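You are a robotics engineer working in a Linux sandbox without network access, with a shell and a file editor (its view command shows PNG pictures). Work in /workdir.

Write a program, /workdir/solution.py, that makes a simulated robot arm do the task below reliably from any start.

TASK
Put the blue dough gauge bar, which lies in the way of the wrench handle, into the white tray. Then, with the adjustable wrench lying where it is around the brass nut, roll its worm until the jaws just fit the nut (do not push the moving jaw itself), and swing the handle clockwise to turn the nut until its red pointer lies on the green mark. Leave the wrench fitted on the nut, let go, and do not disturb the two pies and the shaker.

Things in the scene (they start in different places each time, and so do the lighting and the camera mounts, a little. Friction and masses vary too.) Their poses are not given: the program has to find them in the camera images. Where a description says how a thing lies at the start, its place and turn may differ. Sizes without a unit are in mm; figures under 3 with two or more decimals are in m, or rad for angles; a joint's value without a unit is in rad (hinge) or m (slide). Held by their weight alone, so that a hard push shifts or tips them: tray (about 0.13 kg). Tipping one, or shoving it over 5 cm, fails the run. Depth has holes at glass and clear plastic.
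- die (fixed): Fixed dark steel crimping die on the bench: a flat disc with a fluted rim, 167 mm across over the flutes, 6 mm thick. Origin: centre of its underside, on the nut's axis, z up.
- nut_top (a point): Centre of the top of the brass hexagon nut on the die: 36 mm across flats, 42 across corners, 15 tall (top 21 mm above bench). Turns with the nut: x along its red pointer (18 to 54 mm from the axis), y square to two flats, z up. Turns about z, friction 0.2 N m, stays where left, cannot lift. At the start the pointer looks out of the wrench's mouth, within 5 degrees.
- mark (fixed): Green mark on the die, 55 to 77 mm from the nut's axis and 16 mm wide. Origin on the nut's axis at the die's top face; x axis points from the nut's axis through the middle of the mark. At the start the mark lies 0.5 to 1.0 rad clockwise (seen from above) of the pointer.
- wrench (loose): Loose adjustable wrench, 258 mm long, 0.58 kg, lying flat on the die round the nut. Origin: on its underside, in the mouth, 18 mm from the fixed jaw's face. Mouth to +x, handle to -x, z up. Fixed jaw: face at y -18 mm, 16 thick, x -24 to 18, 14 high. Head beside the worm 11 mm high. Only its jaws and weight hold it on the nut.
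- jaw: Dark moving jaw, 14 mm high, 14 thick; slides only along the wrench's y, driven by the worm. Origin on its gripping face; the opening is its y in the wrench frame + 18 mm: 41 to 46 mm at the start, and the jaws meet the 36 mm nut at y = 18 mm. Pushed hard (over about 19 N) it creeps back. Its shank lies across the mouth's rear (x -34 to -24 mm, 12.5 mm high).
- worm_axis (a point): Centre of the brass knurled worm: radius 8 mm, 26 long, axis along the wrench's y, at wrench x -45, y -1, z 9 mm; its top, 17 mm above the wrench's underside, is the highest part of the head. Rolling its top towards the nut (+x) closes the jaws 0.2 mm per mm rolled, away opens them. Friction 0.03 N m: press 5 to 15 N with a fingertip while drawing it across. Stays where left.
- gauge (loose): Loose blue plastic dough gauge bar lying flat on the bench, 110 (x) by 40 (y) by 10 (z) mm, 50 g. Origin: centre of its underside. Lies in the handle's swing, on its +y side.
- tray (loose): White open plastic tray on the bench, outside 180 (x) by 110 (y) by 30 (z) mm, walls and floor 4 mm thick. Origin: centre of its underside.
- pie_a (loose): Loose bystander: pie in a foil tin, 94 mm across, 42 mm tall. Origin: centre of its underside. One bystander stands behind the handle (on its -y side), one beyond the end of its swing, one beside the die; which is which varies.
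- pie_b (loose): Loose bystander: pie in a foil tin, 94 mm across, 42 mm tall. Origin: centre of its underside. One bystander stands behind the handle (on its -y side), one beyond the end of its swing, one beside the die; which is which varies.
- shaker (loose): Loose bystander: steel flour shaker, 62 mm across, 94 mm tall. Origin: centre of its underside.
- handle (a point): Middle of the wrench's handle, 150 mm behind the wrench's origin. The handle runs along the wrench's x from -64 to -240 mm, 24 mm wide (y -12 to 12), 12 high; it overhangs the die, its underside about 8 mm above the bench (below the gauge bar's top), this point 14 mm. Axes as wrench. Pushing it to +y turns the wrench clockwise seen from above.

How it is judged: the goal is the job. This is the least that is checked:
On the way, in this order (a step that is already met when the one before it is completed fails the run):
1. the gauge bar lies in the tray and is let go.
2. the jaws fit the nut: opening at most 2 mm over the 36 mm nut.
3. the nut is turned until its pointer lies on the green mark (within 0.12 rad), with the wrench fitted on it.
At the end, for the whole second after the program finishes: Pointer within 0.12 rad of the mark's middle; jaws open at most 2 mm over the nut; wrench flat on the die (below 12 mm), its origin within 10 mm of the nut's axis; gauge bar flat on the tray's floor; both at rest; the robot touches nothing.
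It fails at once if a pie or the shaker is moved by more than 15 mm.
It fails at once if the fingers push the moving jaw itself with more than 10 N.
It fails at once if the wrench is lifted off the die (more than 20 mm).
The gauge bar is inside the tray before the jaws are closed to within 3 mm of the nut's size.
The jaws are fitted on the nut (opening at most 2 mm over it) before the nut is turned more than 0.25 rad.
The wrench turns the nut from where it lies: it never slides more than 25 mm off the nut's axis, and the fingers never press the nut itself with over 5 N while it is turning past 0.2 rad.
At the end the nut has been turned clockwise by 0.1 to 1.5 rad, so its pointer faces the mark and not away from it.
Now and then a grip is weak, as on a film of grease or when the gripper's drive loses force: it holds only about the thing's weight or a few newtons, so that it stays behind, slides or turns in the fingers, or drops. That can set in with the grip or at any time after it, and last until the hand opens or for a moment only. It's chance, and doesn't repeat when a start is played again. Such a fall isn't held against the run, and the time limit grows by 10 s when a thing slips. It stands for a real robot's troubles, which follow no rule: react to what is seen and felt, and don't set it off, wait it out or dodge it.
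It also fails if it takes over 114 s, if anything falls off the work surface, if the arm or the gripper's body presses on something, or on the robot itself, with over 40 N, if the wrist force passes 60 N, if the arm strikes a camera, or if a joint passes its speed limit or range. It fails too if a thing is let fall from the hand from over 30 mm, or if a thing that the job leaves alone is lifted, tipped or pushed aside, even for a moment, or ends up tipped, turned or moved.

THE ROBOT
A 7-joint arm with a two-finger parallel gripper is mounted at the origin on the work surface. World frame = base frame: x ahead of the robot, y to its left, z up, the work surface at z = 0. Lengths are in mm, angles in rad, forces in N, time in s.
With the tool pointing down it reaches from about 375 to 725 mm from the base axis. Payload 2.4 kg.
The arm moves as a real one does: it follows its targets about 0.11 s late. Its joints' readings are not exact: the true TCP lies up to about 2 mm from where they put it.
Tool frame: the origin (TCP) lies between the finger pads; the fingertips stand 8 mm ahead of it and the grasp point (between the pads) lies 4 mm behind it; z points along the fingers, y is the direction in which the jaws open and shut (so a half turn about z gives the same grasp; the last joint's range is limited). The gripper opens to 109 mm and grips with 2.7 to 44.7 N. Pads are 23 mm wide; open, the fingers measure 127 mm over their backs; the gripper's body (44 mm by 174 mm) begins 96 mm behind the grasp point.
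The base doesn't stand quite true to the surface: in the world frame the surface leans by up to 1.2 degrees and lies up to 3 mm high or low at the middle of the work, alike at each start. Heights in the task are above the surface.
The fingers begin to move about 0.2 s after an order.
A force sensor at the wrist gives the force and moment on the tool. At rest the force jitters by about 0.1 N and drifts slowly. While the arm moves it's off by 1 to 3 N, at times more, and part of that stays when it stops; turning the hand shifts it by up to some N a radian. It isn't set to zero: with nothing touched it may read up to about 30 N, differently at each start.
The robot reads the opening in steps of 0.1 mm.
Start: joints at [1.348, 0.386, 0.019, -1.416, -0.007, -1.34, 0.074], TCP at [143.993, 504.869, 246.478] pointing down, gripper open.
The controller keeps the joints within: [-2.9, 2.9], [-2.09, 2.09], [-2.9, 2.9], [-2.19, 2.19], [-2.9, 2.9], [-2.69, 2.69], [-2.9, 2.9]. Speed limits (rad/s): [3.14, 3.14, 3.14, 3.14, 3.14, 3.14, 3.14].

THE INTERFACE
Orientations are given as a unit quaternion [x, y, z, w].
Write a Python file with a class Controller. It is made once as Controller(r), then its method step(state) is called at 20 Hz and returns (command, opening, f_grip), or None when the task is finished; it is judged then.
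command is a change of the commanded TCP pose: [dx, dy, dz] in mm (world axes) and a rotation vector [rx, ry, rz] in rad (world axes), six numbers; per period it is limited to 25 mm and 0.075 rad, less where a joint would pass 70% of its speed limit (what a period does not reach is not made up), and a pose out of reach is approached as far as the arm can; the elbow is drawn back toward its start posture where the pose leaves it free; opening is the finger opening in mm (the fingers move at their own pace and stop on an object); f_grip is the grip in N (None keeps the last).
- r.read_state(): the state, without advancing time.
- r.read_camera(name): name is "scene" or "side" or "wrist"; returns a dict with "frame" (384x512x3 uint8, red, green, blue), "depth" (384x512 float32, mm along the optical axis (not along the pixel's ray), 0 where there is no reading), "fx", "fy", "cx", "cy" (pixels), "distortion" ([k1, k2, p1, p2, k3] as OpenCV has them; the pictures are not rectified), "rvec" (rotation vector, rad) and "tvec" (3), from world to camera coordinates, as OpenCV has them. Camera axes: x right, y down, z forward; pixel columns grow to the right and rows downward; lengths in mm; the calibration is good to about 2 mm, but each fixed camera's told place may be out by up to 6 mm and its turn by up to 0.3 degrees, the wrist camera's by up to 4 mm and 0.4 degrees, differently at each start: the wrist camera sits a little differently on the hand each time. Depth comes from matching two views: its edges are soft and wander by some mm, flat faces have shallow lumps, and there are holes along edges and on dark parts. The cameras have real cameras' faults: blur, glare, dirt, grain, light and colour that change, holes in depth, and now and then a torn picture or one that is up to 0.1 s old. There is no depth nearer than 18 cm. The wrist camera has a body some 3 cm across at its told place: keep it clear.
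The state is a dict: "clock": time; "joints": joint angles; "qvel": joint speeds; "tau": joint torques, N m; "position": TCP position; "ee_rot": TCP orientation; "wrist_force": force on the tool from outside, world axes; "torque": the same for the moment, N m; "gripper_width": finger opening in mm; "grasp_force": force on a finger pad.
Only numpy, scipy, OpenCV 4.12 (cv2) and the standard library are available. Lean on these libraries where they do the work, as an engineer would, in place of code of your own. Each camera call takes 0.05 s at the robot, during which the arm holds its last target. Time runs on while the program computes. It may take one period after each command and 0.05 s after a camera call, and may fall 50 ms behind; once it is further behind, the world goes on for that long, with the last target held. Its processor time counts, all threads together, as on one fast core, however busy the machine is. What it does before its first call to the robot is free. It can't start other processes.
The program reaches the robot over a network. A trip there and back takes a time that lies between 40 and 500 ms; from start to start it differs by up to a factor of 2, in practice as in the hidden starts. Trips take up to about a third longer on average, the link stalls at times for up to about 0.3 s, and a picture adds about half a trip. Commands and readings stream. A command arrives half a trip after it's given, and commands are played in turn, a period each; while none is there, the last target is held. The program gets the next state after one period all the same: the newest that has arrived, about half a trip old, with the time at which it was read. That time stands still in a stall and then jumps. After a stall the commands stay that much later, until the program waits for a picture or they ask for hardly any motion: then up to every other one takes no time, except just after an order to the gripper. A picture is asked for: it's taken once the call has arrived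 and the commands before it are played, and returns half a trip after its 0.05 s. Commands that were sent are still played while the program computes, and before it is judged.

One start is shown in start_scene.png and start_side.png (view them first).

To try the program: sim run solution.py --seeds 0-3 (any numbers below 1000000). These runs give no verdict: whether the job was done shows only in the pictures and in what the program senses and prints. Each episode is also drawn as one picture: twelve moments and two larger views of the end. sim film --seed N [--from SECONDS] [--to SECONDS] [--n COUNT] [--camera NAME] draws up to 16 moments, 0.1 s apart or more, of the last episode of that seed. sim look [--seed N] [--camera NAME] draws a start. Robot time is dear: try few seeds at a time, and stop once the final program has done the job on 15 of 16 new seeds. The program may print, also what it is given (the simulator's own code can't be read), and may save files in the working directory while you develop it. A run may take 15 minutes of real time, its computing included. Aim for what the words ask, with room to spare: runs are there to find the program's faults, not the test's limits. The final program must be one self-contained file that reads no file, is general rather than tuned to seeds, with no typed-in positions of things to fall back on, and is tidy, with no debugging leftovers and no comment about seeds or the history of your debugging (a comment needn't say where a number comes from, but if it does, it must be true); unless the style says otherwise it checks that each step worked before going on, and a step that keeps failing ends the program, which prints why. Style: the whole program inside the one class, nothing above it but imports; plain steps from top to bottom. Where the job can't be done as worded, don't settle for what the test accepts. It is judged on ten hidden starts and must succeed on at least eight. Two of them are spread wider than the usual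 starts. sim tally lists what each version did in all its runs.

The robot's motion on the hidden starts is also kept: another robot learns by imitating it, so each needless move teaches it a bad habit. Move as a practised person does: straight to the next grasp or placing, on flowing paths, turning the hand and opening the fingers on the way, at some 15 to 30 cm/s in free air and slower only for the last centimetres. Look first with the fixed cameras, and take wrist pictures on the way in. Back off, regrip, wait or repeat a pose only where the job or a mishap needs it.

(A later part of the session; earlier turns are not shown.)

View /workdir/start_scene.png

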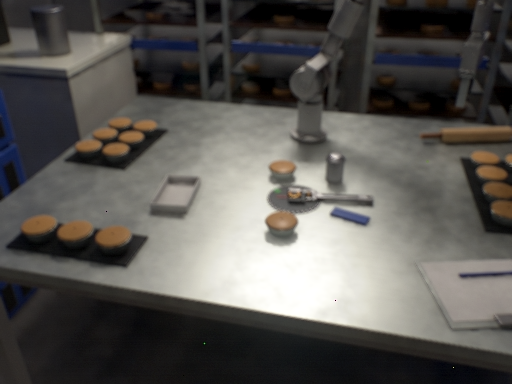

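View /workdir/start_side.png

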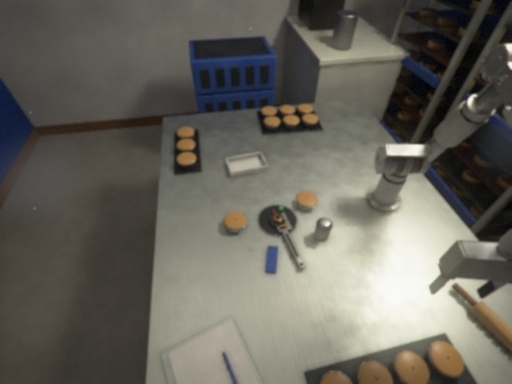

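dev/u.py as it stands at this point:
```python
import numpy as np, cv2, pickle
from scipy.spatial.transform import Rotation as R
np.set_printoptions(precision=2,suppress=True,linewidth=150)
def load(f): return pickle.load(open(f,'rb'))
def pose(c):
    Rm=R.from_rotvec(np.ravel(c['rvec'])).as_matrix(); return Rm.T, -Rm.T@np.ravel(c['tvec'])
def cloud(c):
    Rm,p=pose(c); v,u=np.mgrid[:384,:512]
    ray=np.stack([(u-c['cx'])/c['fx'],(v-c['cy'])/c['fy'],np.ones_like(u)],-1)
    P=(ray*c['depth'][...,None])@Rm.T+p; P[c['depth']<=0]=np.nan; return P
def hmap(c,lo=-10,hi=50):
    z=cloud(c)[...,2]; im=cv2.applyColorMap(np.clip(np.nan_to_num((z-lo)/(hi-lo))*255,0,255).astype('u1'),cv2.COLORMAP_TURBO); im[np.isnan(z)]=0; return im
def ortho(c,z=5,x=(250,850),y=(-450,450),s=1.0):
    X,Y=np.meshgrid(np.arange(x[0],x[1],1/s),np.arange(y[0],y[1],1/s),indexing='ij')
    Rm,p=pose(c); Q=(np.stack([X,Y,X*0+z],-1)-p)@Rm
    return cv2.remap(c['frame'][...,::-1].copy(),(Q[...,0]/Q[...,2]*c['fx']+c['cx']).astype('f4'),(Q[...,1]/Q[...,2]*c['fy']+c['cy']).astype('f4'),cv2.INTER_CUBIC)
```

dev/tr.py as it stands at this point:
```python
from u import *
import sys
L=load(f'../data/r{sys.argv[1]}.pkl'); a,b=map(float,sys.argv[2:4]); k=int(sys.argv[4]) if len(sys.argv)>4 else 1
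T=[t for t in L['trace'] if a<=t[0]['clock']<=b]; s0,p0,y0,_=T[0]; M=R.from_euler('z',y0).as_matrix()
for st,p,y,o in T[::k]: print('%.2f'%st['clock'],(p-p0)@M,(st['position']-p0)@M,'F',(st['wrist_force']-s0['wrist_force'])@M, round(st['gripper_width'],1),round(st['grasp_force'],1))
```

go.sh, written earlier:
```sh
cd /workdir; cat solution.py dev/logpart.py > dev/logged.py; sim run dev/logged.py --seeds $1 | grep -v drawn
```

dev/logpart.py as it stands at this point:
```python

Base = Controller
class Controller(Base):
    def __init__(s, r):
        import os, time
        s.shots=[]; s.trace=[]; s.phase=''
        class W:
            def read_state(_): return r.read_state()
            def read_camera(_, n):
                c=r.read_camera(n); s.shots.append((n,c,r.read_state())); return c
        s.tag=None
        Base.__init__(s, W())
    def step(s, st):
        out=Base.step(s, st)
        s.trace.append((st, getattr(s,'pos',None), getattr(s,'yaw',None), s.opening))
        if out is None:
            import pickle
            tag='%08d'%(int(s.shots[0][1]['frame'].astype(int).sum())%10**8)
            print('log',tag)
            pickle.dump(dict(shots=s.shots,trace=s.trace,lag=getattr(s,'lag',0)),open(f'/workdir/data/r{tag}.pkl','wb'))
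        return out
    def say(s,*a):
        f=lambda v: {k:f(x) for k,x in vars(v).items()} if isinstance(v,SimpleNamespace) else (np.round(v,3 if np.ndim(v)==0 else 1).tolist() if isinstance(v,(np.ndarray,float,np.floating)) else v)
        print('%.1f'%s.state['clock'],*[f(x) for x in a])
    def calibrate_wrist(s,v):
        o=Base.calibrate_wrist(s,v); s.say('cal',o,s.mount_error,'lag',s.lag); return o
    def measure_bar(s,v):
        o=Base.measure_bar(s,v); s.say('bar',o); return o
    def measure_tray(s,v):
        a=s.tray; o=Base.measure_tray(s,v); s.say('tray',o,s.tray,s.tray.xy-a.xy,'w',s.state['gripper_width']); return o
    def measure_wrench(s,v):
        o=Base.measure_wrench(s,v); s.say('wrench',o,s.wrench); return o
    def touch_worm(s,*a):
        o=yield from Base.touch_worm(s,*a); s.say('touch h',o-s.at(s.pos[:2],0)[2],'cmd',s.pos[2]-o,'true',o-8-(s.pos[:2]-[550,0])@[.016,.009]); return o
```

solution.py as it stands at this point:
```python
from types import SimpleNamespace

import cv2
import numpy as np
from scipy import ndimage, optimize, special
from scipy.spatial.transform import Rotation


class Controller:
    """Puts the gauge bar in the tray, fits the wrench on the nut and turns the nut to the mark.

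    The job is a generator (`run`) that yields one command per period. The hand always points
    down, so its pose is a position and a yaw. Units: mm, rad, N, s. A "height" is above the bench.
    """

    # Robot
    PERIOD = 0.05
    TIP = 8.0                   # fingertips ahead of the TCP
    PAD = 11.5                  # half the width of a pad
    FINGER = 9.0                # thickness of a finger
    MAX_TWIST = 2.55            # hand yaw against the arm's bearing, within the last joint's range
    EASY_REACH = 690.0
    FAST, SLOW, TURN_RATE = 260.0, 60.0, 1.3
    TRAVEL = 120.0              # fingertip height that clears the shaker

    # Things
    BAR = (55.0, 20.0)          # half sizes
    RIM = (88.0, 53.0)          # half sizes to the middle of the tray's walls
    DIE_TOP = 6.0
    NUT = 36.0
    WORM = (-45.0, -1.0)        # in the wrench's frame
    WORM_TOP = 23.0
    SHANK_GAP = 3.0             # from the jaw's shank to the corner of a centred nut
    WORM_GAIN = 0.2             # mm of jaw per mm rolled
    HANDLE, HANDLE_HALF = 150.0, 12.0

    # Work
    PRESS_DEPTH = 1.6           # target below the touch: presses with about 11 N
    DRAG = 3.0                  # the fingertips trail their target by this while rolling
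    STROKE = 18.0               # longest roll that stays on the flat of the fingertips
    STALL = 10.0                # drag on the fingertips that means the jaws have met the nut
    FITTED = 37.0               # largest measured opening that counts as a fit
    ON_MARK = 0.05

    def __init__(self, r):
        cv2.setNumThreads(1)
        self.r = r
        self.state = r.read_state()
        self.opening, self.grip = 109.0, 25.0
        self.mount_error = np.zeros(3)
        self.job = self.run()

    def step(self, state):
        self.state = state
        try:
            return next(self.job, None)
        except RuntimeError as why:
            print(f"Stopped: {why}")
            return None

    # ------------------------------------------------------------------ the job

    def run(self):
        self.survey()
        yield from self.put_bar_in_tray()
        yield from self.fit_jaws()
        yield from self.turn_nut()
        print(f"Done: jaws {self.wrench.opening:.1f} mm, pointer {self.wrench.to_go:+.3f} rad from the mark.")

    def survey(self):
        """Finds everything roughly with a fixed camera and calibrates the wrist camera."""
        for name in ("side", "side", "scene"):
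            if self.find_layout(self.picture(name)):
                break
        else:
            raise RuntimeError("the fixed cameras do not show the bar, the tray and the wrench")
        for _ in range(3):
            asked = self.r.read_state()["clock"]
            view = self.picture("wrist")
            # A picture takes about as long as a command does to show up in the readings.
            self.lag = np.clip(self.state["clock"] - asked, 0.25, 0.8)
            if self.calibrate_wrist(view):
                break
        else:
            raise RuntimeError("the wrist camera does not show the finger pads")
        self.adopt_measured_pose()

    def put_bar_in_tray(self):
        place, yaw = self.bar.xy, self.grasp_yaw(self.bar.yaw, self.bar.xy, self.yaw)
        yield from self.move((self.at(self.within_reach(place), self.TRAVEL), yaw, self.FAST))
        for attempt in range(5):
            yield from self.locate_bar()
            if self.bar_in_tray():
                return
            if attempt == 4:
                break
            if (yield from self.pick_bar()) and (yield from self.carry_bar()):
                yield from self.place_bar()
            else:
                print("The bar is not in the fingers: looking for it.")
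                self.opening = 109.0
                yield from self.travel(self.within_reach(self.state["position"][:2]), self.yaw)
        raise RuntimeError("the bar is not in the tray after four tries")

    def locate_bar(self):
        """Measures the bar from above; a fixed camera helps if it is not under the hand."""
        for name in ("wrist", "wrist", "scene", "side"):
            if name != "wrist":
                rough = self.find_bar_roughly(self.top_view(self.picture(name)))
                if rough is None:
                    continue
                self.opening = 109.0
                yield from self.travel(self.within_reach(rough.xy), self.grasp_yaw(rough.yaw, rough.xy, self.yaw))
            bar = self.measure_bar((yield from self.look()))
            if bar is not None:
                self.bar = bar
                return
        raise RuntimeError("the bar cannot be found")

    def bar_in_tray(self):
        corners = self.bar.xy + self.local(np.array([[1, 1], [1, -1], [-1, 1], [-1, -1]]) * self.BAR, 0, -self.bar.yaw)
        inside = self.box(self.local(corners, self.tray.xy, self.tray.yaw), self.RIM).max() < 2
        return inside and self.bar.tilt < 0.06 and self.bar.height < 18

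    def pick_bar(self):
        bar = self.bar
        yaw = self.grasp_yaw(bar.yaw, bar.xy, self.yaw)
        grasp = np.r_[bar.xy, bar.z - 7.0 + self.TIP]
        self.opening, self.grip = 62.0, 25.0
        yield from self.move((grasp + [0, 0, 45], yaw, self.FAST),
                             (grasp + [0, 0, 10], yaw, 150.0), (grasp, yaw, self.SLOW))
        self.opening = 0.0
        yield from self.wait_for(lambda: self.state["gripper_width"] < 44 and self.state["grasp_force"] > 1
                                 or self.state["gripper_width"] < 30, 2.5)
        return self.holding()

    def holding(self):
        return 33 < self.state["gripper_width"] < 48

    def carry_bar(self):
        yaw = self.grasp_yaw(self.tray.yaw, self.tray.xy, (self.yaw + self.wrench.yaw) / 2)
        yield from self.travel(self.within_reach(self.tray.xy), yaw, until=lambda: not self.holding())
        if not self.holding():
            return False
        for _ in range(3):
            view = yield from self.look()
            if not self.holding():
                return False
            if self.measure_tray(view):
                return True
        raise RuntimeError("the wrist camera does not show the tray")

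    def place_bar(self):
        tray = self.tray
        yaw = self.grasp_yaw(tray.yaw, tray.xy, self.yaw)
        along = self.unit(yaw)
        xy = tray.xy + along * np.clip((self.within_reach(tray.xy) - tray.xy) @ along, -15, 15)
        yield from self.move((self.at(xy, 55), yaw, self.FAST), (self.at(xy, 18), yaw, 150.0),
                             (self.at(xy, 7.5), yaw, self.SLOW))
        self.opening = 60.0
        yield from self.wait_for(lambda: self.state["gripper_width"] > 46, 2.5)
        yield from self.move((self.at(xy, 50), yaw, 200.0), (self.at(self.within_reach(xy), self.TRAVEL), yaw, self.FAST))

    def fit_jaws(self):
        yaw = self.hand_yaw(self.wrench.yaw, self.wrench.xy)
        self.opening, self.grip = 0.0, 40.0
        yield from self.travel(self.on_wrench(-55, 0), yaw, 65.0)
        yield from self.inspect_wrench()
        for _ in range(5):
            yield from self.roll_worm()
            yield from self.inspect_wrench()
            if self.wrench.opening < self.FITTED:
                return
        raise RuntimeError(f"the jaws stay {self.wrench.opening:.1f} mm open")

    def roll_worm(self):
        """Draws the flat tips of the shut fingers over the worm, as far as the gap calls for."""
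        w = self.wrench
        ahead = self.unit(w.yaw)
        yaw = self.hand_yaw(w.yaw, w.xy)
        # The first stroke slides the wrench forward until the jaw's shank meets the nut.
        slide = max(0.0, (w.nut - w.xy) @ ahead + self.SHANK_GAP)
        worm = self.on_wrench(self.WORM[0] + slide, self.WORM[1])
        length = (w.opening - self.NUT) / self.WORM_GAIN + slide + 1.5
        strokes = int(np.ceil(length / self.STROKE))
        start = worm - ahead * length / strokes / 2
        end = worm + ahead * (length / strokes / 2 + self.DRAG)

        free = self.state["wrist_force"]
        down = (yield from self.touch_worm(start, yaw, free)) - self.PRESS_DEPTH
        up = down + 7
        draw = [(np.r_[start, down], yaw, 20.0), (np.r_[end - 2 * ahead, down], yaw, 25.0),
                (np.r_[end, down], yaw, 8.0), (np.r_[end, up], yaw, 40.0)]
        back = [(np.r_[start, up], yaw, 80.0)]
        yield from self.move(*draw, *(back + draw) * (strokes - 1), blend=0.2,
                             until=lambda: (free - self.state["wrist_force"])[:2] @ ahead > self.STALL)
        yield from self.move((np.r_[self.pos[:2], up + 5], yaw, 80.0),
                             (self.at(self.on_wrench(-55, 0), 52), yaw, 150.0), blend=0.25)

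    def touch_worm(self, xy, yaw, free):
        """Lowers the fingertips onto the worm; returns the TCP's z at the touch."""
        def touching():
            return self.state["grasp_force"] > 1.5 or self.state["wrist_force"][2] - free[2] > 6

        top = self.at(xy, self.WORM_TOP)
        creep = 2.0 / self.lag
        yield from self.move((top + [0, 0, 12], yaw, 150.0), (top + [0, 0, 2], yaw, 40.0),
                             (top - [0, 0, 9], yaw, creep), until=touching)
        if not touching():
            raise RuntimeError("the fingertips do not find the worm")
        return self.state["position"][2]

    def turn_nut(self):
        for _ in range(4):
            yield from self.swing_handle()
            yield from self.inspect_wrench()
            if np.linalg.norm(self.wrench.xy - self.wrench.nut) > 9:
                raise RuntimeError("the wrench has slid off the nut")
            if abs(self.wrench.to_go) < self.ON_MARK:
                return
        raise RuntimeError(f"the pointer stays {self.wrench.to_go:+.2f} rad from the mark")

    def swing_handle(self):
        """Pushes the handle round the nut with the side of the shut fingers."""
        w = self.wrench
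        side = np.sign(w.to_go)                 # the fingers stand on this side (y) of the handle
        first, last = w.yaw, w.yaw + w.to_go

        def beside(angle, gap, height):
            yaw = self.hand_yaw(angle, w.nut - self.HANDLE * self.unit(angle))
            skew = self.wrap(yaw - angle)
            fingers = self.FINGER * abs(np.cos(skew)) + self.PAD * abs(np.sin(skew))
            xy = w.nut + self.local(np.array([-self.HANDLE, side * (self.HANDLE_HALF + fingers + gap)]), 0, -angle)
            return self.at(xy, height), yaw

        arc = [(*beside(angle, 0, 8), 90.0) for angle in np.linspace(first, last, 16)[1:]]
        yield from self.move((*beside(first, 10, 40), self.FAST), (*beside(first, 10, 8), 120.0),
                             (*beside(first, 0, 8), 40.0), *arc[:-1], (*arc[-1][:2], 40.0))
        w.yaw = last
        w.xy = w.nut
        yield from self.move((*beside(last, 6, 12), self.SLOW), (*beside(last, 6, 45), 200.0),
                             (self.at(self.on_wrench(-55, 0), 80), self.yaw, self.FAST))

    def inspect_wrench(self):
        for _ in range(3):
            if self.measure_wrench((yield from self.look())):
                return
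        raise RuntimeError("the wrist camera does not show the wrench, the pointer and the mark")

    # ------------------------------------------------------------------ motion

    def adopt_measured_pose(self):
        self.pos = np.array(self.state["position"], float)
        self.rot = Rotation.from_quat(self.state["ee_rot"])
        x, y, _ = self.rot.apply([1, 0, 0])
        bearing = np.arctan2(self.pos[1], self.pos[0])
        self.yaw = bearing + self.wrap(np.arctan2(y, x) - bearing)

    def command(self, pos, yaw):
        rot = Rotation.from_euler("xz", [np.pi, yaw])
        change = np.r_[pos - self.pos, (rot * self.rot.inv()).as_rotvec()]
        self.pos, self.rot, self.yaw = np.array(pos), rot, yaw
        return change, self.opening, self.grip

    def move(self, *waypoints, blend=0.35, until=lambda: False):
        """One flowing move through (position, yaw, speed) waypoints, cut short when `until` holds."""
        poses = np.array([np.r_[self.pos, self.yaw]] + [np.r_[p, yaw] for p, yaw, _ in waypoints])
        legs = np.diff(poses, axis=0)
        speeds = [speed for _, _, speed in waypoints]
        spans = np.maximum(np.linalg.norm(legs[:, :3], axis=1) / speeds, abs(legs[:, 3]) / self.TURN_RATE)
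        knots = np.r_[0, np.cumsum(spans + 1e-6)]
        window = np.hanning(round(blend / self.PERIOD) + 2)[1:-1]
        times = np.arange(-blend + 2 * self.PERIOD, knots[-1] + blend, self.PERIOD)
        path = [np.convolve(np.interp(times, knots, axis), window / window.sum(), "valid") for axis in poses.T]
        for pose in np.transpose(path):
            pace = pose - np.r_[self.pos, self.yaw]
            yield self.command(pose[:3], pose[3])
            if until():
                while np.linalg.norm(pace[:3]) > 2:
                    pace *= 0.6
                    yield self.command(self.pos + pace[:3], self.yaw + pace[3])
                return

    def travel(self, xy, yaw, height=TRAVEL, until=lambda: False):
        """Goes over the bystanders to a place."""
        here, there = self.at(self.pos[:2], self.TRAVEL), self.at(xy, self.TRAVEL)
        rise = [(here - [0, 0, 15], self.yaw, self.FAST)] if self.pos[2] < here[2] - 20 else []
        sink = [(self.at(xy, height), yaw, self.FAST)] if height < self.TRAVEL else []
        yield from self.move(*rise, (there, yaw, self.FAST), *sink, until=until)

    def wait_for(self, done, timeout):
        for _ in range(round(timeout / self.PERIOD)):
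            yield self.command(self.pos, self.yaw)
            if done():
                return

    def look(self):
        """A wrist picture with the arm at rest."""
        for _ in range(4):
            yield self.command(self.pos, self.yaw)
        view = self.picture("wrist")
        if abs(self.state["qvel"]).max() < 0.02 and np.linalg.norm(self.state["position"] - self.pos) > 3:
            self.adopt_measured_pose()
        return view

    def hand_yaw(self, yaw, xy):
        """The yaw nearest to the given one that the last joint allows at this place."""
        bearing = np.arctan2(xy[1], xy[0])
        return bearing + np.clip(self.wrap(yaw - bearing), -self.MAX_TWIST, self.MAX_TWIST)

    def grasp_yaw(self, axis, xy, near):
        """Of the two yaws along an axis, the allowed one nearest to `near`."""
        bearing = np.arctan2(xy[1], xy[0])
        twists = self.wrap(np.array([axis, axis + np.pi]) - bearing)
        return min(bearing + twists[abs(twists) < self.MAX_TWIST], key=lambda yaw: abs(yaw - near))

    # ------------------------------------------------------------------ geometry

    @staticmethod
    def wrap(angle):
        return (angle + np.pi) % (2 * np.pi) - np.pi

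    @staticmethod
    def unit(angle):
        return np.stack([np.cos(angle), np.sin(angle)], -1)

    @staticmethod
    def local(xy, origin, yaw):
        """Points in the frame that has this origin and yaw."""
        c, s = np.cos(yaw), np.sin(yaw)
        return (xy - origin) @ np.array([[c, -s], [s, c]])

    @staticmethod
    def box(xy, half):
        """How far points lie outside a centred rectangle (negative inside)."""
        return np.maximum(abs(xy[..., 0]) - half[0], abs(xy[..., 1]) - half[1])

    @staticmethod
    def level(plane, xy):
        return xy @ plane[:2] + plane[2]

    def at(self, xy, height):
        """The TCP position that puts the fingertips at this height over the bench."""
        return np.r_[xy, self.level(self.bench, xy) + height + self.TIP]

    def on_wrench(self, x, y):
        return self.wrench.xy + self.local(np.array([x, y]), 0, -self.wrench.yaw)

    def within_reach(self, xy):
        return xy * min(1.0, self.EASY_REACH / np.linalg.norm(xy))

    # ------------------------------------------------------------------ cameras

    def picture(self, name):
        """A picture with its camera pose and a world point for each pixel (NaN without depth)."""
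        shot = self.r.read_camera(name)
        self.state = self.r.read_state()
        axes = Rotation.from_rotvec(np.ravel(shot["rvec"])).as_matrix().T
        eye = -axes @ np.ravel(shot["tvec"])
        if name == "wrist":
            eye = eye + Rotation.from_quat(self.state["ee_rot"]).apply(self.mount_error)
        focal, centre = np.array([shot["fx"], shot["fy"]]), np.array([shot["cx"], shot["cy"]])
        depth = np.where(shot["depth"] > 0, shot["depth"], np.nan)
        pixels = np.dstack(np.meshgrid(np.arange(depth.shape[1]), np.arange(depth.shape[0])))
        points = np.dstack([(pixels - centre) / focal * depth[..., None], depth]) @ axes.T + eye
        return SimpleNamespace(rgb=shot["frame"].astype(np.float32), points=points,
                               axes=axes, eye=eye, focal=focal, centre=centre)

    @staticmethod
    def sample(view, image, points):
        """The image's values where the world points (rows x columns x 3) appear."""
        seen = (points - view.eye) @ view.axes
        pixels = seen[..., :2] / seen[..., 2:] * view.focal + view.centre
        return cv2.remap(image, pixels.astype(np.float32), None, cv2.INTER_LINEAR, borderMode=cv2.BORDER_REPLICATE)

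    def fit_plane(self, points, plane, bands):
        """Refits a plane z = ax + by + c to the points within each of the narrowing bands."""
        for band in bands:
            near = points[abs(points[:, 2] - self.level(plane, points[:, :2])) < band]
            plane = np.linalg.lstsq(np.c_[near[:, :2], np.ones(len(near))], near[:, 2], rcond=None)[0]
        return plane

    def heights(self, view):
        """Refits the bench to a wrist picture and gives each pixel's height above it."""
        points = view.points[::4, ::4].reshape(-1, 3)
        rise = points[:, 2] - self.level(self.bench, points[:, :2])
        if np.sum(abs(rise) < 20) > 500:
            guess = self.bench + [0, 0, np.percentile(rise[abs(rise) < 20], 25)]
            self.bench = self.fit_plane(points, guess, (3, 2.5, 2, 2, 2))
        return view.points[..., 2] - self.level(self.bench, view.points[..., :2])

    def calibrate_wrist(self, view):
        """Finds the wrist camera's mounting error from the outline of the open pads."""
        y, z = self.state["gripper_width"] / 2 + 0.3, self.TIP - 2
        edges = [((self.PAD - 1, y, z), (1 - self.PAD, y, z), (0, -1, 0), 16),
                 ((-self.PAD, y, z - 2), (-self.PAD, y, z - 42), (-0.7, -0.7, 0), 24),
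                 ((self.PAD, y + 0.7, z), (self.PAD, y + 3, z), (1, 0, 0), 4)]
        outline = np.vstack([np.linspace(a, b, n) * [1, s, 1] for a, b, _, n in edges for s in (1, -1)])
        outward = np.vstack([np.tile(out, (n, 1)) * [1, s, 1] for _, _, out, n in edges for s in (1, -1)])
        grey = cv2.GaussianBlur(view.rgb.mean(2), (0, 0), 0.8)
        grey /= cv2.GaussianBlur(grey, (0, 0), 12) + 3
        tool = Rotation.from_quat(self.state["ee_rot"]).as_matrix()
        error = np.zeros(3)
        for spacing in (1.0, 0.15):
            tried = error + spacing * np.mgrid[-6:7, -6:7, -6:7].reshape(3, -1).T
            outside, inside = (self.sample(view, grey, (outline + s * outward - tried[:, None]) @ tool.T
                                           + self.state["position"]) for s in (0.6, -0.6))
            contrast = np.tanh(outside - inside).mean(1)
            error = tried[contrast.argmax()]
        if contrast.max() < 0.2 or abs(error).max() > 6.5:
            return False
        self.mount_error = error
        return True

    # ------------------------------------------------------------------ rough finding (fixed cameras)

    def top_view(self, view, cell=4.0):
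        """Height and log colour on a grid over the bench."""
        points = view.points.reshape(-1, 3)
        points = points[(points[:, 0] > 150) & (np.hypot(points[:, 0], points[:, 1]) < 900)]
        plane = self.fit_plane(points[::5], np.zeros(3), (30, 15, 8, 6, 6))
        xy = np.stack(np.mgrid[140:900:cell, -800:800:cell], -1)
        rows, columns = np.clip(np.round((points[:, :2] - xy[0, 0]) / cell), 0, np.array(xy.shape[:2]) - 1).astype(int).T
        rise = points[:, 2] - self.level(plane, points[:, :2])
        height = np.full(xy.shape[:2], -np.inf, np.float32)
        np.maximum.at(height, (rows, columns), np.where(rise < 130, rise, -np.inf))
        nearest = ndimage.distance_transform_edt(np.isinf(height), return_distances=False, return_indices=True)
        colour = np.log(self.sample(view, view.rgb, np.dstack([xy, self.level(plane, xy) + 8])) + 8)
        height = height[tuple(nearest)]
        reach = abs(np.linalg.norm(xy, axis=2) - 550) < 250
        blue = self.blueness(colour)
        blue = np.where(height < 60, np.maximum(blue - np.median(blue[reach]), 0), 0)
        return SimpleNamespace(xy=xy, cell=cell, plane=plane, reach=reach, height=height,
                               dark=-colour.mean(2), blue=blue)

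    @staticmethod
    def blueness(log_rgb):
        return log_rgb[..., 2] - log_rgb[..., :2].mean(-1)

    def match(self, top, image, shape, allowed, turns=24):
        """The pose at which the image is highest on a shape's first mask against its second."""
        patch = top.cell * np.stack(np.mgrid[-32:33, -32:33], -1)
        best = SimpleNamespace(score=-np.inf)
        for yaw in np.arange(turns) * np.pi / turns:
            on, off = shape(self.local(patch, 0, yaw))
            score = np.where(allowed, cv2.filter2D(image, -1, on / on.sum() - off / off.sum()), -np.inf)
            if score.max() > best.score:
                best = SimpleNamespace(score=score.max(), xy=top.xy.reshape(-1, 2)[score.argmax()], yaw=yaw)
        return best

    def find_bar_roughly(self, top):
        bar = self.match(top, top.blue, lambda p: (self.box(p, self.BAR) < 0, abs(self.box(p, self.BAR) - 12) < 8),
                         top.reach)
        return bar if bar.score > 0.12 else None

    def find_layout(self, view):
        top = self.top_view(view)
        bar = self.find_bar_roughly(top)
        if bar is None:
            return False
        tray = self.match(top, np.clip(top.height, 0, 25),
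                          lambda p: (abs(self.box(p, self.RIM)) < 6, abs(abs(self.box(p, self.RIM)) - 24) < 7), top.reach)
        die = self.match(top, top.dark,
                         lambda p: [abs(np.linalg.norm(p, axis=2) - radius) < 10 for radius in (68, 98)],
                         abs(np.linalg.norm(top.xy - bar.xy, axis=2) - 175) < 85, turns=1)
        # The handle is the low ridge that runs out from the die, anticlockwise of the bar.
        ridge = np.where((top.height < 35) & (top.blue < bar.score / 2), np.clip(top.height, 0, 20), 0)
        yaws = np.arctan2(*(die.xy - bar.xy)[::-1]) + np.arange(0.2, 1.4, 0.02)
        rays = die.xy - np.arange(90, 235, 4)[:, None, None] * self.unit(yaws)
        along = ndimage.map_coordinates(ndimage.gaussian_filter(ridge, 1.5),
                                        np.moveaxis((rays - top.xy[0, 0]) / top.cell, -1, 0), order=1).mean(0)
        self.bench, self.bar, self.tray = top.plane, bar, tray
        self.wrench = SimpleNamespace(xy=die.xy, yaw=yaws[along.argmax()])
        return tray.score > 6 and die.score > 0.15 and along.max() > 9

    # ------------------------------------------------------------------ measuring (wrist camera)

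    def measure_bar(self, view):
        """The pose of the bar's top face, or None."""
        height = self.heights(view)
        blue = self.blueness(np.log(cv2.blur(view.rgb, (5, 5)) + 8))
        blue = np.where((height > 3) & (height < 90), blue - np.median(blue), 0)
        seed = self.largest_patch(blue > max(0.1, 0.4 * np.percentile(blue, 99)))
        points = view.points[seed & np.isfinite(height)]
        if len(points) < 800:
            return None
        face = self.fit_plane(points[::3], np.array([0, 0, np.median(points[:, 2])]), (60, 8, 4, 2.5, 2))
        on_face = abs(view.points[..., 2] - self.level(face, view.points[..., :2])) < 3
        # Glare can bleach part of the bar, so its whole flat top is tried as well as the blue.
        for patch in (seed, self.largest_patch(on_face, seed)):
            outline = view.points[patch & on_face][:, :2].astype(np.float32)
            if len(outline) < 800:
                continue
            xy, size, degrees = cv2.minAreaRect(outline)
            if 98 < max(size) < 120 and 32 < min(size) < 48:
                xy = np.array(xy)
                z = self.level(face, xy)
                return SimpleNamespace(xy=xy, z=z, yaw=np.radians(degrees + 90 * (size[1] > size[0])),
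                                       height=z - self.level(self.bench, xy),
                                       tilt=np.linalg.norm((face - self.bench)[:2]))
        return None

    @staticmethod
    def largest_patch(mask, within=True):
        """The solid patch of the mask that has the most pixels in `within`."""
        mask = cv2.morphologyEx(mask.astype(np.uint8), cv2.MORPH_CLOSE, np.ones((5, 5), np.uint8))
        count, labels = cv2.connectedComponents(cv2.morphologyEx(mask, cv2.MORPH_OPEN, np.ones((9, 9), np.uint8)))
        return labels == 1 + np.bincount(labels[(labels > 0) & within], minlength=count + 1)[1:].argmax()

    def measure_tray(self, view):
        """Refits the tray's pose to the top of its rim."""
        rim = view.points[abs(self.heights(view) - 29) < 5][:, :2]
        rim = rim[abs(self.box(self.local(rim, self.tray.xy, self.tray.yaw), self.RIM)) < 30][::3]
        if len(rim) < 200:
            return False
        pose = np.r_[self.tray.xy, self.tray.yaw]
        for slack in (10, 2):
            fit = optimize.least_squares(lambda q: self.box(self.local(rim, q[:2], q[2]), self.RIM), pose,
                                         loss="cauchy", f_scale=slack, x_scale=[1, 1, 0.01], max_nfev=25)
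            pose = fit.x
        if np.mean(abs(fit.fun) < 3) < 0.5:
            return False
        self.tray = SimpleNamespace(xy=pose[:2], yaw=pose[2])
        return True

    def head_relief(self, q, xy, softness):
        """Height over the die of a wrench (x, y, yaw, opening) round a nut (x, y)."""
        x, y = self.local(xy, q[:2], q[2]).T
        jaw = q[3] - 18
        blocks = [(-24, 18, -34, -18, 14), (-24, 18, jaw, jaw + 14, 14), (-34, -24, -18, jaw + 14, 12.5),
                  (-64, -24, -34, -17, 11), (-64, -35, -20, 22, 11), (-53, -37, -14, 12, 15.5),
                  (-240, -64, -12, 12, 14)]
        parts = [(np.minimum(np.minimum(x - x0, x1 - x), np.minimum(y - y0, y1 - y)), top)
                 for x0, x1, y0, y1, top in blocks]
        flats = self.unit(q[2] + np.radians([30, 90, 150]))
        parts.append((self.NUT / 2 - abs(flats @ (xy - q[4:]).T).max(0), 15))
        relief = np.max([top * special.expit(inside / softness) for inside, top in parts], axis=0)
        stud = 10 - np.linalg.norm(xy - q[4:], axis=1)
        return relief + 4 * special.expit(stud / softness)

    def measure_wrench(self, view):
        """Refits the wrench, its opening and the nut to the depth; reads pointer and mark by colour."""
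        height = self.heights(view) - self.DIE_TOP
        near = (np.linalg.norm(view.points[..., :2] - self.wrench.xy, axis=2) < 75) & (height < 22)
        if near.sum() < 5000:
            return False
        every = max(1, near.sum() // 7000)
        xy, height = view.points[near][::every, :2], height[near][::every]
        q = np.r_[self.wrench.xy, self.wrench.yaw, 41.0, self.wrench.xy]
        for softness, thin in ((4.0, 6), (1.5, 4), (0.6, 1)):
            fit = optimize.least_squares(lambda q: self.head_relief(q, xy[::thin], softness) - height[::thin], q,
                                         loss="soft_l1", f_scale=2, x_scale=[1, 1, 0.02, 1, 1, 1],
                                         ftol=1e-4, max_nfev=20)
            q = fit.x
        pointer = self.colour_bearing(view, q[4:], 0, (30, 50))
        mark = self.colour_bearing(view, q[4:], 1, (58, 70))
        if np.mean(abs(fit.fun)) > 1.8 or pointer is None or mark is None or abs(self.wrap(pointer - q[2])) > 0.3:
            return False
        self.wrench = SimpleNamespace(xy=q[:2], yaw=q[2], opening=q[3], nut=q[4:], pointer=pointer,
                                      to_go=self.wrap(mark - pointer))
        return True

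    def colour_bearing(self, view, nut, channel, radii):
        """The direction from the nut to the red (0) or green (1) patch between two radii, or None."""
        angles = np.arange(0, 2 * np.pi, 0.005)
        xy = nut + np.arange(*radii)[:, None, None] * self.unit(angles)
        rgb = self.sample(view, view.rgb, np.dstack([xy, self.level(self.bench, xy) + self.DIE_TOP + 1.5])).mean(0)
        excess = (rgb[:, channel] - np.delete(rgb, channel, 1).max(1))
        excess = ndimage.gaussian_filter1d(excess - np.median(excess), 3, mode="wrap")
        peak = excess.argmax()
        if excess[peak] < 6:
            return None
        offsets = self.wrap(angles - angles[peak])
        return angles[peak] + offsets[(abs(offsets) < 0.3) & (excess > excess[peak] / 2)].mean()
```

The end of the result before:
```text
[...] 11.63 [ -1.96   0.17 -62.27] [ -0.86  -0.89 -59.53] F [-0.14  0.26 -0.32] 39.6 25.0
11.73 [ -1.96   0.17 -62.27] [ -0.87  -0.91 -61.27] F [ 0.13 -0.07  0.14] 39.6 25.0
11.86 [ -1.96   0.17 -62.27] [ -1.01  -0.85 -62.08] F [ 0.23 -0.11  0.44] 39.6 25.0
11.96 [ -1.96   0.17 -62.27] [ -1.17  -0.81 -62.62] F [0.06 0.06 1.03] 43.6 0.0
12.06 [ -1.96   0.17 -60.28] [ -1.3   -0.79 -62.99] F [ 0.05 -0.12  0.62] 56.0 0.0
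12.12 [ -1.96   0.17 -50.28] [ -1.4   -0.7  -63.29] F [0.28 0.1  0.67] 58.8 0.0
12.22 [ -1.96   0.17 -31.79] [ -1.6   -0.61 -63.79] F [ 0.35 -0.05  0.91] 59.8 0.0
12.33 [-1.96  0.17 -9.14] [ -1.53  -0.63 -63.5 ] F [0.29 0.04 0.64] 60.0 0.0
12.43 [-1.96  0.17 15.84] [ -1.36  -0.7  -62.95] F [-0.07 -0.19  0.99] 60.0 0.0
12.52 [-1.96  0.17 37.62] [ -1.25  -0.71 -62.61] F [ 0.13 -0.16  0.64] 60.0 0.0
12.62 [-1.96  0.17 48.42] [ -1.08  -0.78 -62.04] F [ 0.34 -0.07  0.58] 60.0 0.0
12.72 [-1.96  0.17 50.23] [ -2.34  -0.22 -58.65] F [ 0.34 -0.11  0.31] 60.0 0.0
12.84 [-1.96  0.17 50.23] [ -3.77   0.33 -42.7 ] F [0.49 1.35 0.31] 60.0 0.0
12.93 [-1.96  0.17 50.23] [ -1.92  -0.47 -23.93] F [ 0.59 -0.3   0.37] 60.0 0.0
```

```bash
cd /workdir; python3 - <<'E'
s=open('solution.py').read()
def rep(a,b):
    global s
    assert s.count(a)==1,a
    s=s.replace(a,b)
rep("DRAG = 3.0","DRAG = 4.0")
rep("+ slide + 1.5","+ slide + 2.0")
rep('''            raise RuntimeError("the fingertips do not find the worm")
''','''            raise RuntimeError("the fingertips do not find the worm")
        self.pos[:2] = self.state["position"][:2]
''')
rep('''        first, last = w.yaw, w.yaw + w.to_go
''','''        play = 0.02 + max(0.0, w.opening - self.NUT) / 25
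        first, last = w.yaw, w.yaw + self.wrap(w.mark - w.yaw) + side * play
''')
rep("nut=q[4:], pointer=pointer,","nut=q[4:], mark=mark,")
rep('''        yield from self.fit_jaws()
''','''        yield from self.go_to_wrench()
        yield from self.fit_jaws()
''')
rep('''    def fit_jaws(self):
        yaw =''','''    def go_to_wrench(self):
        yaw =''')
rep('''        yield from self.inspect_wrench()
        for _ in range(5):
''','''        yield from self.inspect_wrench()

    def fit_jaws(self):
        for _ in range(5):
''')
rep('''            if abs(self.wrench.to_go) < self.ON_MARK:''','''            if self.wrench.opening > self.FITTED + 0.5:
                yield from self.fit_jaws()
            if abs(self.wrench.to_go) < self.ON_MARK:''')
a=s.index("    def pick_bar(self):"); b=s.index("    def holding(self):")
s=s[:a]+'''    def pick_bar(self):
        grasp = self.choose_grasp()
        yaw = self.grasp_yaw(self.bar.yaw, self.bar.xy, self.yaw)
        self.opening, self.grip = self.BAR_OPENING, 25.0
        yield from self.move((grasp + [0, 0, 45], yaw, self.FAST), (grasp + [0, 0, 10], yaw, 150.0),
                             (grasp, yaw, self.SLOW), until=self.blocked())
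        self.opening = 0.0
        yield from self.wait_for(lambda: self.state["gripper_width"] < 30
                                 or self.holding() and self.state["grasp_force"] > 5, 2.0)
        return self.holding()

    def choose_grasp(self):
        """The TCP position nearest the bar's middle at which both fingers have room to come down."""
        bar = self.bar
        x, y = self.local(bar.around[:, :2], bar.xy, bar.yaw).T
        grasps = []
        for shift in np.arange(-36, 37, 12):
            xy = bar.xy + shift * self.unit(bar.yaw)
            tips = self.level(bar.face, xy) - 7
            under = (abs(x - shift) < self.PAD + 2) & (abs(abs(y) - (self.BAR_OPENING + self.FINGER) / 2) < 7)
            floor = max(np.percentile(bar.around[under & half, 2], 95) if (under & half).any() else tips
                        for half in (y > 0, y < 0))
            clash = max(0.0, floor - tips)
            grasps.append((20 * clash + abs(shift), np.r_[xy, tips + min(clash, 4) + self.TIP]))
        return min(grasps, key=lambda grasp: grasp[0])[1]

    def blocked(self):
        """A test of whether the hand has come down on something since now."""
        free = self.state["wrist_force"][2]
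        return lambda: self.state["wrist_force"][2] - free > 12

'''+s[b:]
rep('''                             (self.at(xy, 7.5), yaw, self.SLOW))
        self.opening = 60.0''','''                             (self.at(xy, 7.5), yaw, self.SLOW), until=self.blocked())
        self.opening = self.BAR_OPENING''')
rep('''    PRESS_DEPTH =''','''    BAR_OPENING = 60.0
    PRESS_DEPTH =''')
rep('''                z = self.level(face, xy)
                return SimpleNamespace(xy=xy, z=z, yaw=np.radians(degrees + 90 * (size[1] > size[0])),
                                       height=z - self.level(self.bench, xy),
                                       tilt=np.linalg.norm((face - self.bench)[:2]))''','''                around = (np.linalg.norm(view.points[..., :2] - xy, axis=2) < 75) & (height < 100)
                return SimpleNamespace(xy=xy, yaw=np.radians(degrees + 90 * (size[1] > size[0])), face=face,
                                       height=self.level(face - self.bench, xy), around=view.points[around],
                                       tilt=np.linalg.norm((face - self.bench)[:2]))''')
open('solution.py','w').write(s)
s=open('dev/logpart.py').read()
s=s.replace("for k,x in vars(v).items()}","for k,x in vars(v).items() if k not in('around','face')}")
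s=s.replace("print('log',tag)","""print('log',tag); J=np.array([t[0]['joints'] for t in s.trace]); P=np.array([t[0]['position'] for t in s.trace]); rr=np.hypot(P[:,0],P[:,1])
            print('rmax %.0f rmin %.0f'%(rr.max(),rr.min()),'q4',J[:,3].min().round(2),J[:,3].max().round(2),'q7',J[:,6].min().round(2),J[:,6].max().round(2))""")
open('dev/logpart.py','w').write(s)
E
bash dev/go.sh 3-6
```

```text
seed 3: ran (28.52 s, 0.62 s of it while the program computed)
  peaks (forces smoothed over 0.04 s; joint_speed as a share of its limit): {'wrist_N': 17.43, 'joint_speed': 0.44}
  printed:
    0.9 cal True [0.6, -0.3, 1.2] lag 0.408
    4.6 bar {'xy': [627.9, 46.5], 'yaw': 1.356, 'height': 9.983, 'tilt': 0.003}
    9.2 tray True {'xy': [604.3, -367.8], 'yaw': 0.068} [4.3, 12.2] w 39.675
    12.3 bar {'xy': [591.9, -369.8], 'yaw': 0.066, 'height': 14.094, 'tilt': 0.005}
    14.6 wrench True {'xy': [585.7, -113.7], 'yaw': -1.219, 'opening': 43.908, 'nut': [587.7, -113.3], 'mark': 4.192, 'to_go': -0.88}
    16.2 touch h 23.063 cmd -2.407 true 23.318
    22.3 wrench True {'xy': [589.1, -116.4], 'yaw': -1.205, 'opening': 36.429, 'nut': [587.6, -113.0], 'mark': 4.2, 'to_go': -0.875}
    27.0 wrench True {'xy': [586.6, -115.7], 'yaw': -2.115, 'opening': 36.887, 'nut': [588.3, -112.8], 'mark': 4.195, 'to_go': -0.005}
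    Done: jaws 36.9 mm, pointer -0.005 rad from the mark.
    log 29269017
    rmax 697 rmin 467 q4 -1.79 -0.97 q7 -1.23 2.16
seed 4: ran (29.08 s, 0.61 s of it while the program computed)
  peaks (forces smoothed over 0.04 s; joint_speed as a share of its limit): {'wrist_N': 16.65, 'joint_speed': 0.49}
  printed:
    1.0 cal True [-0.3, -0.2, -3.0] lag 0.458
    4.9 bar {'xy': [655.3, 68.1], 'yaw': 1.271, 'height': 10.058, 'tilt': 0.0}
    9.8 tray True {'xy': [592.8, -383.0], 'yaw': 0.215} [0.8, 13.0] w 39.79
    13.0 bar {'xy': [583.0, -385.3], 'yaw': 0.22, 'height': 14.116, 'tilt': 0.001}
    15.7 wrench True {'xy': [578.4, -64.6], 'yaw': -1.481, 'opening': 42.558, 'nut': [580.1, -64.4], 'mark': 3.922, 'to_go': -0.863}
    17.1 touch h 24.251 cmd -2.253 true 23.282
    22.7 wrench True {'xy': [580.6, -67.1], 'yaw': -1.488, 'opening': 36.48, 'nut': [580.7, -64.3], 'mark': 3.918, 'to_go': -0.863}
    27.5 wrench True {'xy': [578.9, -66.1], 'yaw': -2.392, 'opening': 36.381, 'nut': [580.9, -64.9], 'mark': 3.915, 'to_go': 0.03}
    Done: jaws 36.4 mm, pointer +0.030 rad from the mark.
    log 25743052
    rmax 699 rmin 478 q4 -1.66 -0.98 q7 -1.16 2.5
seed 5: ran (30.6 s, 0.72 s of it while the program computed)
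  peaks (forces smoothed over 0.04 s; joint_speed as a share of its limit): {'wrist_N': 20.32, 'joint_speed': 0.36}
  printed:
    1.0 cal True [-1.7, -1.2, -2.6] lag 0.35
    3.9 bar {'xy': [559.0, 249.5], 'yaw': 1.088, 'height': 10.063, 'tilt': 0.001}
    9.1 tray True {'xy': [642.1, -307.2], 'yaw': 2.988} [-1.9, 8.8] w 39.79
    12.3 bar {'xy': [628.6, -305.5], 'yaw': 2.978, 'height': 14.091, 'tilt': 0.001}
    15.2 wrench True {'xy': [490.4, 102.1], 'yaw': -1.384, 'opening': 42.04, 'nut': [491.9, 103.2], 'mark': 3.982, 'to_go': -0.982}
    16.6 touch h 23.874 cmd -2.537 true 23.508
    20.8 wrench True {'xy': [492.8, 101.0], 'yaw': -1.368, 'opening': 37.019, 'nut': [492.8, 103.9], 'mark': 3.978, 'to_go': -0.97}
    22.1 touch h 23.695 cmd -2.842 true 23.576
    24.3 wrench True {'xy': [493.1, 100.8], 'yaw': -1.358, 'opening': 36.54, 'nut': [492.8, 104.1], 'mark': 3.98, 'to_go': -0.967}
    29.1 wrench True {'xy': [490.2, 102.5], 'yaw': -2.35, 'opening': 36.627, 'nut': [492.1, 104.5], 'mark': 3.99, 'to_go': 0.028}
    Done: jaws 36.6 mm, pointer +0.028 rad from the mark.
    log 92813787
    rmax 699 rmin 496 q4 -1.82 -0.97 q7 -0.62 2.58
seed 6: ran (26.52 s, 0.62 s of it while the program computed)
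  peaks (forces smoothed over 0.04 s; joint_speed as a share of its limit): {'wrist_N': 13.49, 'joint_speed': 0.51}
  printed:
    0.9 cal True [0.6, -1.3, 2.8] lag 0.375
    4.7 bar {'xy': [713.4, 91.3], 'yaw': 0.958, 'height': 9.686, 'tilt': 0.002}
    9.2 tray True {'xy': [525.9, -247.7], 'yaw': -0.019} [-2.1, 0.3] w 39.675
    12.2 bar {'xy': [527.1, -248.8], 'yaw': 3.123, 'height': 13.665, 'tilt': 0.008}
    14.5 wrench True {'xy': [654.0, -59.8], 'yaw': -1.356, 'opening': 41.21, 'nut': [656.1, -59.7], 'mark': 4.142, 'to_go': -0.822}
    16.2 touch h 21.444 cmd -1.584 true 23.399
    20.5 wrench True {'xy': [656.8, -62.7], 'yaw': -1.353, 'opening': 36.784, 'nut': [656.1, -59.6], 'mark': 4.145, 'to_go': -0.822}
    25.0 wrench True {'xy': [655.0, -62.2], 'yaw': -2.187, 'opening': 36.674, 'nut': [657.3, -59.6], 'mark': 4.135, 'to_go': -0.008}
    Done: jaws 36.7 mm, pointer -0.008 rad from the mark.
    log 45631902
    rmax 730 rmin 490 q4 -1.57 -0.91 q7 -0.76 2.34
4 run
```

```bash
cd /workdir/dev; cat > st.py <<'E'
from u import *
import sys
from scipy import ndimage
for tag in sys.argv[1:]:
    T=load(f'../data/r{tag}.pkl')['trace']
    P=np.array([t[0]['position'] for t in T]);F=np.array([t[0]['wrist_force'] for t in T]);G=np.array([t[0]['grasp_force'] for t in T]);W=np.array([t[0]['gripper_width'] for t in T]);Y=np.array([t[2] for t in T]);C=np.array([t[0]['clock'] for t in T])
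    lab,n=ndimage.label((G>1.8)&(W<2)&(P[:,2]>26)); print(tag)
    for k in range(1,n+1):
        i=np.nonzero(lab==k)[0]; u=np.array([np.cos(Y[i[0]]),np.sin(Y[i[0]])]); d=-(F[i]-F[i[0]-5])[:,:2]@u
        print('  t %.1f travel %.1f N med %.1f max %.1f drag med %.1f max %.1f'%(C[i[0]],(P[i[-1]]-P[i[0]])[:2]@u,2*np.median(G[i]),2*G[i].max(),np.median(d),d.max()))
E
python3 st.py 29269017 25743052 92813787 45631902; python3 tr.py 92813787 16 20 1
```

```text
29269017
  t 16.2 travel 13.3 N med 9.8 max 17.4 drag med 3.5 max 4.8
  t 18.6 travel 13.1 N med 7.5 max 7.7 drag med 4.6 max 4.7
  t 20.3 travel 12.6 N med 7.3 max 7.8 drag med 4.5 max 5.2
25743052
  t 17.1 travel 11.7 N med 14.7 max 16.6 drag med 3.3 max 4.3
  t 19.4 travel 11.5 N med 9.2 max 10.1 drag med 4.1 max 4.4
  t 20.9 travel 10.1 N med 7.2 max 8.3 drag med 5.1 max 6.3
92813787
  t 16.6 travel 15.1 N med 16.2 max 20.2 drag med 4.3 max 5.0
  t 19.0 travel 10.6 N med 14.2 max 15.2 drag med 6.2 max 11.5
  t 22.1 travel 1.4 N med 13.9 max 18.5 drag med 0.0 max 8.4
45631902
  t 16.2 travel 14.3 N med 9.0 max 13.0 drag med 4.1 max 4.9
  t 18.7 travel 12.3 N med 6.3 max 6.3 drag med 4.9 max 5.3
16.02 [0. 0. 0.] [ 0.45  1.2  13.51] F [0. 0. 0.] 0.5 0.0
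16.11 [ 0.   0.  -0.3] [2.38 0.7  8.04] F [-0.23 -0.02  0.25] 0.5 0.0
16.16 [ 0.    0.   -0.58] [3.29 0.76 5.79] F [ 0.06  0.16 -0.12] 0.5 0.0
16.21 [ 0.    0.   -0.87] [3.27 0.65 4.32] F [0.18 0.04 0.37] 0.5 0.0
16.26 [ 0.    0.   -1.16] [2.57 0.76 3.14] F [-0.07  0.45  0.21] 0.5 0.0
16.31 [ 0.    0.   -1.44] [2.06 0.77 2.07] F [-0.04  0.31  0.29] 0.5 0.0
16.35 [ 0.    0.   -1.73] [1.72 0.73 1.35] F [-0.05  0.06  0.57] 0.5 0.0
16.40 [ 0.    0.   -2.01] [1.37 0.67 0.72] F [0.06 0.11 0.22] 0.5 0.0
16.44 [ 0.   0.  -2.3] [1.13 0.66 0.35] F [-0.13  0.07  0.25] 0.5 0.0
16.49 [ 0.    0.   -2.58] [0.93 0.66 0.01] F [-0.33  0.28  0.4 ] 0.5 0.0
16.53 [ 0.91  0.66 -2.87] [ 0.88  0.65 -0.22] F [0.18 0.15 1.43] 0.5 0.6
16.58 [ 0.82  0.59 -2.78] [ 0.91  0.66 -0.33] F [-0.22  0.23  3.65] 0.5 1.8
16.59 [ 0.65  0.4  -2.51] [ 0.9   0.64 -0.35] F [-0.32  0.05  3.96] 0.5 1.9
16.64 [ 0.74  0.17 -2.17] [ 0.9   0.66 -0.44] F [-0.46  0.02  6.68] 0.5 3.0
16.74 [ 1.42  0.03 -1.97] [ 0.87  0.67 -0.58] F [-0.43 -0.42 10.97] 0.5 5.3
16.81 [ 2.55 -0.   -1.93] [ 0.87  0.68 -0.67] F [ 0.03 -1.47 14.79] 0.5 7.1
16.85 [ 3.8   0.   -1.93] [ 0.89  0.69 -0.72] F [-0.34 -1.82 16.34] 0.5 8.1
16.89 [ 5.05  0.   -1.93] [ 0.87  0.68 -0.76] F [-0.5  -2.46 18.08] 0.5 8.9
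16.94 [ 6.3  -0.   -1.93] [ 0.85  0.7  -0.81] F [-1.02 -2.86 20.44] 0.5 10.1
16.99 [ 7.55  0.   -1.93] [ 0.86  0.68 -0.79] F [-0.43 -2.45 19.56] 0.5 9.6
17.05 [ 8.8  -0.   -1.93] [ 0.86  0.66 -0.76] F [-0.17 -1.78 17.53] 0.5 8.6
17.10 [10.05 -0.   -1.93] [ 0.87  0.66 -0.72] F [-0.49 -1.45 16.45] 0.5 8.0
17.14 [11.3   0.   -1.93] [ 0.87  0.64 -0.71] F [-0.44 -0.89 16.37] 0.5 7.9
17.19 [12.55 -0.   -1.93] [ 0.91  0.66 -0.7 ] F [-1.55 -0.66 16.2 ] 0.5 7.9
17.25 [13.8  -0.   -1.93] [ 0.99  0.66 -0.69] F [-3.18 -0.92 17.09] 0.5 8.1
17.31 [15.05 -0.   -1.93] [ 1.1   0.66 -0.68] F [-4.28 -0.96 17.  ] 0.5 8.3
17.36 [16.3   0.   -1.93] [ 1.73  0.66 -0.68] F [-4.71 -1.19 17.22] 0.5 8.2
17.38 [17.53 -0.   -1.93] [ 2.2   0.68 -0.67] F [-4.89 -1.16 17.14] 0.5 8.2
17.43 [18.61 -0.   -1.93] [ 3.24  0.67 -0.69] F [-4.79 -1.03 16.88] 0.5 8.2
17.50 [19.39  0.   -1.93] [ 4.74  0.7  -0.7 ] F [-4.86 -1.09 16.91] 0.5 8.2
17.55 [19.89 -0.   -1.93] [ 5.94  0.73 -0.7 ] F [-4.69 -1.3  17.16] 0.5 8.2
17.60 [20.29 -0.   -1.93] [ 7.12  0.76 -0.7 ] F [-4.7  -1.14 16.6 ] 0.5 8.2
17.66 [20.68 -0.   -1.89] [ 8.55  0.77 -0.7 ] F [-4.71 -1.31 16.52] 0.5 8.1
17.71 [21.01 -0.   -1.5 ] [ 9.77  0.78 -0.7 ] F [-4.8  -0.97 16.09] 0.5 8.1
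17.75 [21.18 -0.   -0.39] [10.78  0.8  -0.71] F [-4.93 -0.59 15.71] 0.5 8.1
17.80 [21.23 -0.    1.37] [11.97  0.82 -0.71] F [-4.72 -1.02 16.21] 0.5 8.1
17.86 [20.87  0.    3.19] [13.22  0.84 -0.73] F [-4.28 -1.18 15.84] 0.5 8.1
17.90 [19.37 -0.    4.44] [13.94  0.84 -0.72] F [-4.31 -0.93 16.02] 0.5 8.0
17.95 [16.43  0.    4.97] [14.61  0.85 -0.73] F [-4.17 -0.62 16.29] 0.5 8.0
17.98 [12.62 -0.    5.07] [14.96  0.87 -0.72] F [-4.65 -0.72 15.95] 0.5 8.0
18.02 [ 8.62 -0.    5.07] [15.33  0.88 -0.7 ] F [-4.57 -0.35 15.68] 0.5 7.6
18.11 [ 4.81 -0.    5.02] [16.    0.99 -0.56] F [-3.62  0.15  9.57] 0.5 4.7
18.16 [ 1.86 -0.    4.76] [16.81  1.2  -0.33] F [-2.18  0.53  3.24] 0.5 1.4
18.16 [ 0.36 -0.    4.13] [16.81  1.2  -0.33] F [-2.18  0.53  3.24] 0.5 1.4
18.21 [-0.   -0.    3.22] [18.21 -0.05  0.17] F [ 0.01 -0.42  0.02] 0.5 0.0
18.31 [-0.   -0.    2.22] [20.06 -1.42  2.07] F [-0.68 -0.29  0.46] 0.5 0.0
18.36 [-0.   -0.    1.22] [19.44 -1.38  2.76] F [0.78 0.19 0.39] 0.5 0.0
18.41 [-0.   -0.    0.22] [15.11 -1.99  3.09] F [ 0.26 -0.11  0.78] 0.5 0.0
18.45 [ 0.06 -0.   -0.73] [11.52 -1.77  3.38] F [0.33 0.06 0.44] 0.5 0.0
18.50 [ 0.39 -0.   -1.47] [ 7.33 -1.19  3.7 ] F [0.52 0.71 0.37] 0.5 0.0
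18.55 [ 1.17  0.   -1.84] [ 3.28 -1.06  3.85] F [-0.32  0.95 -0.29] 0.5 0.0
18.59 [ 2.31 -0.   -1.93] [-0.07 -1.2   3.84] F [-0.91  0.48  0.18] 0.5 0.0
18.62 [ 3.56 -0.   -1.93] [-1.3  -0.96  3.69] F [-0.82 -0.2  -0.06] 0.5 0.0
18.68 [ 4.81  0.   -1.93] [-1.22 -0.17  3.76] F [-0.21  0.2   0.48] 0.5 0.0
18.74 [ 6.06  0.   -1.93] [-1.32  0.83  3.42] F [-0.05  0.11  0.57] 0.5 0.0
18.80 [ 7.31  0.   -1.93] [-1.61  1.47  2.57] F [-0.38  0.12  0.42] 0.5 0.0
18.85 [ 8.56  0.   -1.93] [-1.7   1.49  1.56] F [-0.77  0.13  0.39] 0.5 0.0
18.88 [ 9.81  0.   -1.93] [-1.46  1.35  1.01] F [-0.49 -0.25  0.59] 0.5 0.0
18.93 [11.06 -0.   -1.93] [-0.58  1.04  0.11] F [-0.69  0.21  0.13] 0.5 0.0
19.00 [12.31 -0.   -1.93] [ 0.29  1.09 -0.34] F [-2.55 -0.35  4.99] 0.5 2.3
19.05 [13.56 -0.   -1.93] [ 0.7   1.16 -0.44] F [-4.46 -0.76  7.89] 0.5 3.9
19.10 [14.81 -0.   -1.93] [ 1.44  1.27 -0.47] F [-4.69 -0.7   9.93] 0.5 4.8
19.15 [16.06 -0.   -1.93] [ 2.56  1.44 -0.51] F [-4.99 -0.86 11.34] 0.5 5.5
19.20 [17.31  0.   -1.93] [ 3.73  1.6  -0.56] F [-5.13 -0.68 12.94] 0.5 6.3
19.25 [18.44 -0.   -1.93] [ 4.88  1.8  -0.6 ] F [-5.01 -0.71 14.3 ] 0.5 7.0
19.31 [19.28 -0.   -1.93] [ 6.26  2.05 -0.6 ] F [-5.14 -0.49 14.55] 0.5 7.1
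19.36 [19.81 -0.   -1.93] [ 7.42  2.23 -0.62] F [-5.51 -0.56 14.54] 0.5 7.1
19.39 [20.22  0.   -1.93] [ 8.2   2.38 -0.61] F [-5.14 -0.66 14.63] 0.5 7.1
19.44 [20.62  0.   -1.93] [ 9.07  2.49 -0.61] F [-6.24 -0.64 14.91] 0.5 7.2
19.49 [20.96 -0.   -1.67] [ 9.41  2.5  -0.61] F [-7.5  -0.87 15.  ] 0.5 7.3
19.54 [21.17 -0.   -0.7 ] [ 9.75  2.52 -0.62] F [-8.41 -0.63 15.15] 0.5 7.4
19.58 [21.23  0.    1.  ] [ 9.97  2.54 -0.62] F [-9.36 -0.85 15.19] 0.5 7.5
19.63 [21.23 -0.    2.86] [10.23  2.56 -0.62] F [-10.18  -0.72  15.45] 0.5 7.5
19.68 [21.23 -0.    3.19] [10.39  2.56 -0.63] F [-11.    -0.76  15.72] 0.5 7.6
19.75 [21.13  0.    4.53] [10.5   2.57 -0.63] F [-11.09  -0.61  15.92] 0.5 7.6
19.80 [20.32  0.04  7.25] [10.57  2.56 -0.64] F [-11.56  -0.44  16.09] 0.5 7.6
19.86 [17.89  0.13 11.05] [10.65  2.57 -0.6 ] F [-11.59  -0.89  14.33] 0.5 6.8
19.91 [13.52  0.31 15.31] [10.86  2.56 -0.49] F [-11.38   0.15   9.63] 0.5 4.6
19.96 [ 7.89  0.54 19.6 ] [14.21  2.02 -0.27] F [-2.71  0.17  2.3 ] 0.5 1.2
```

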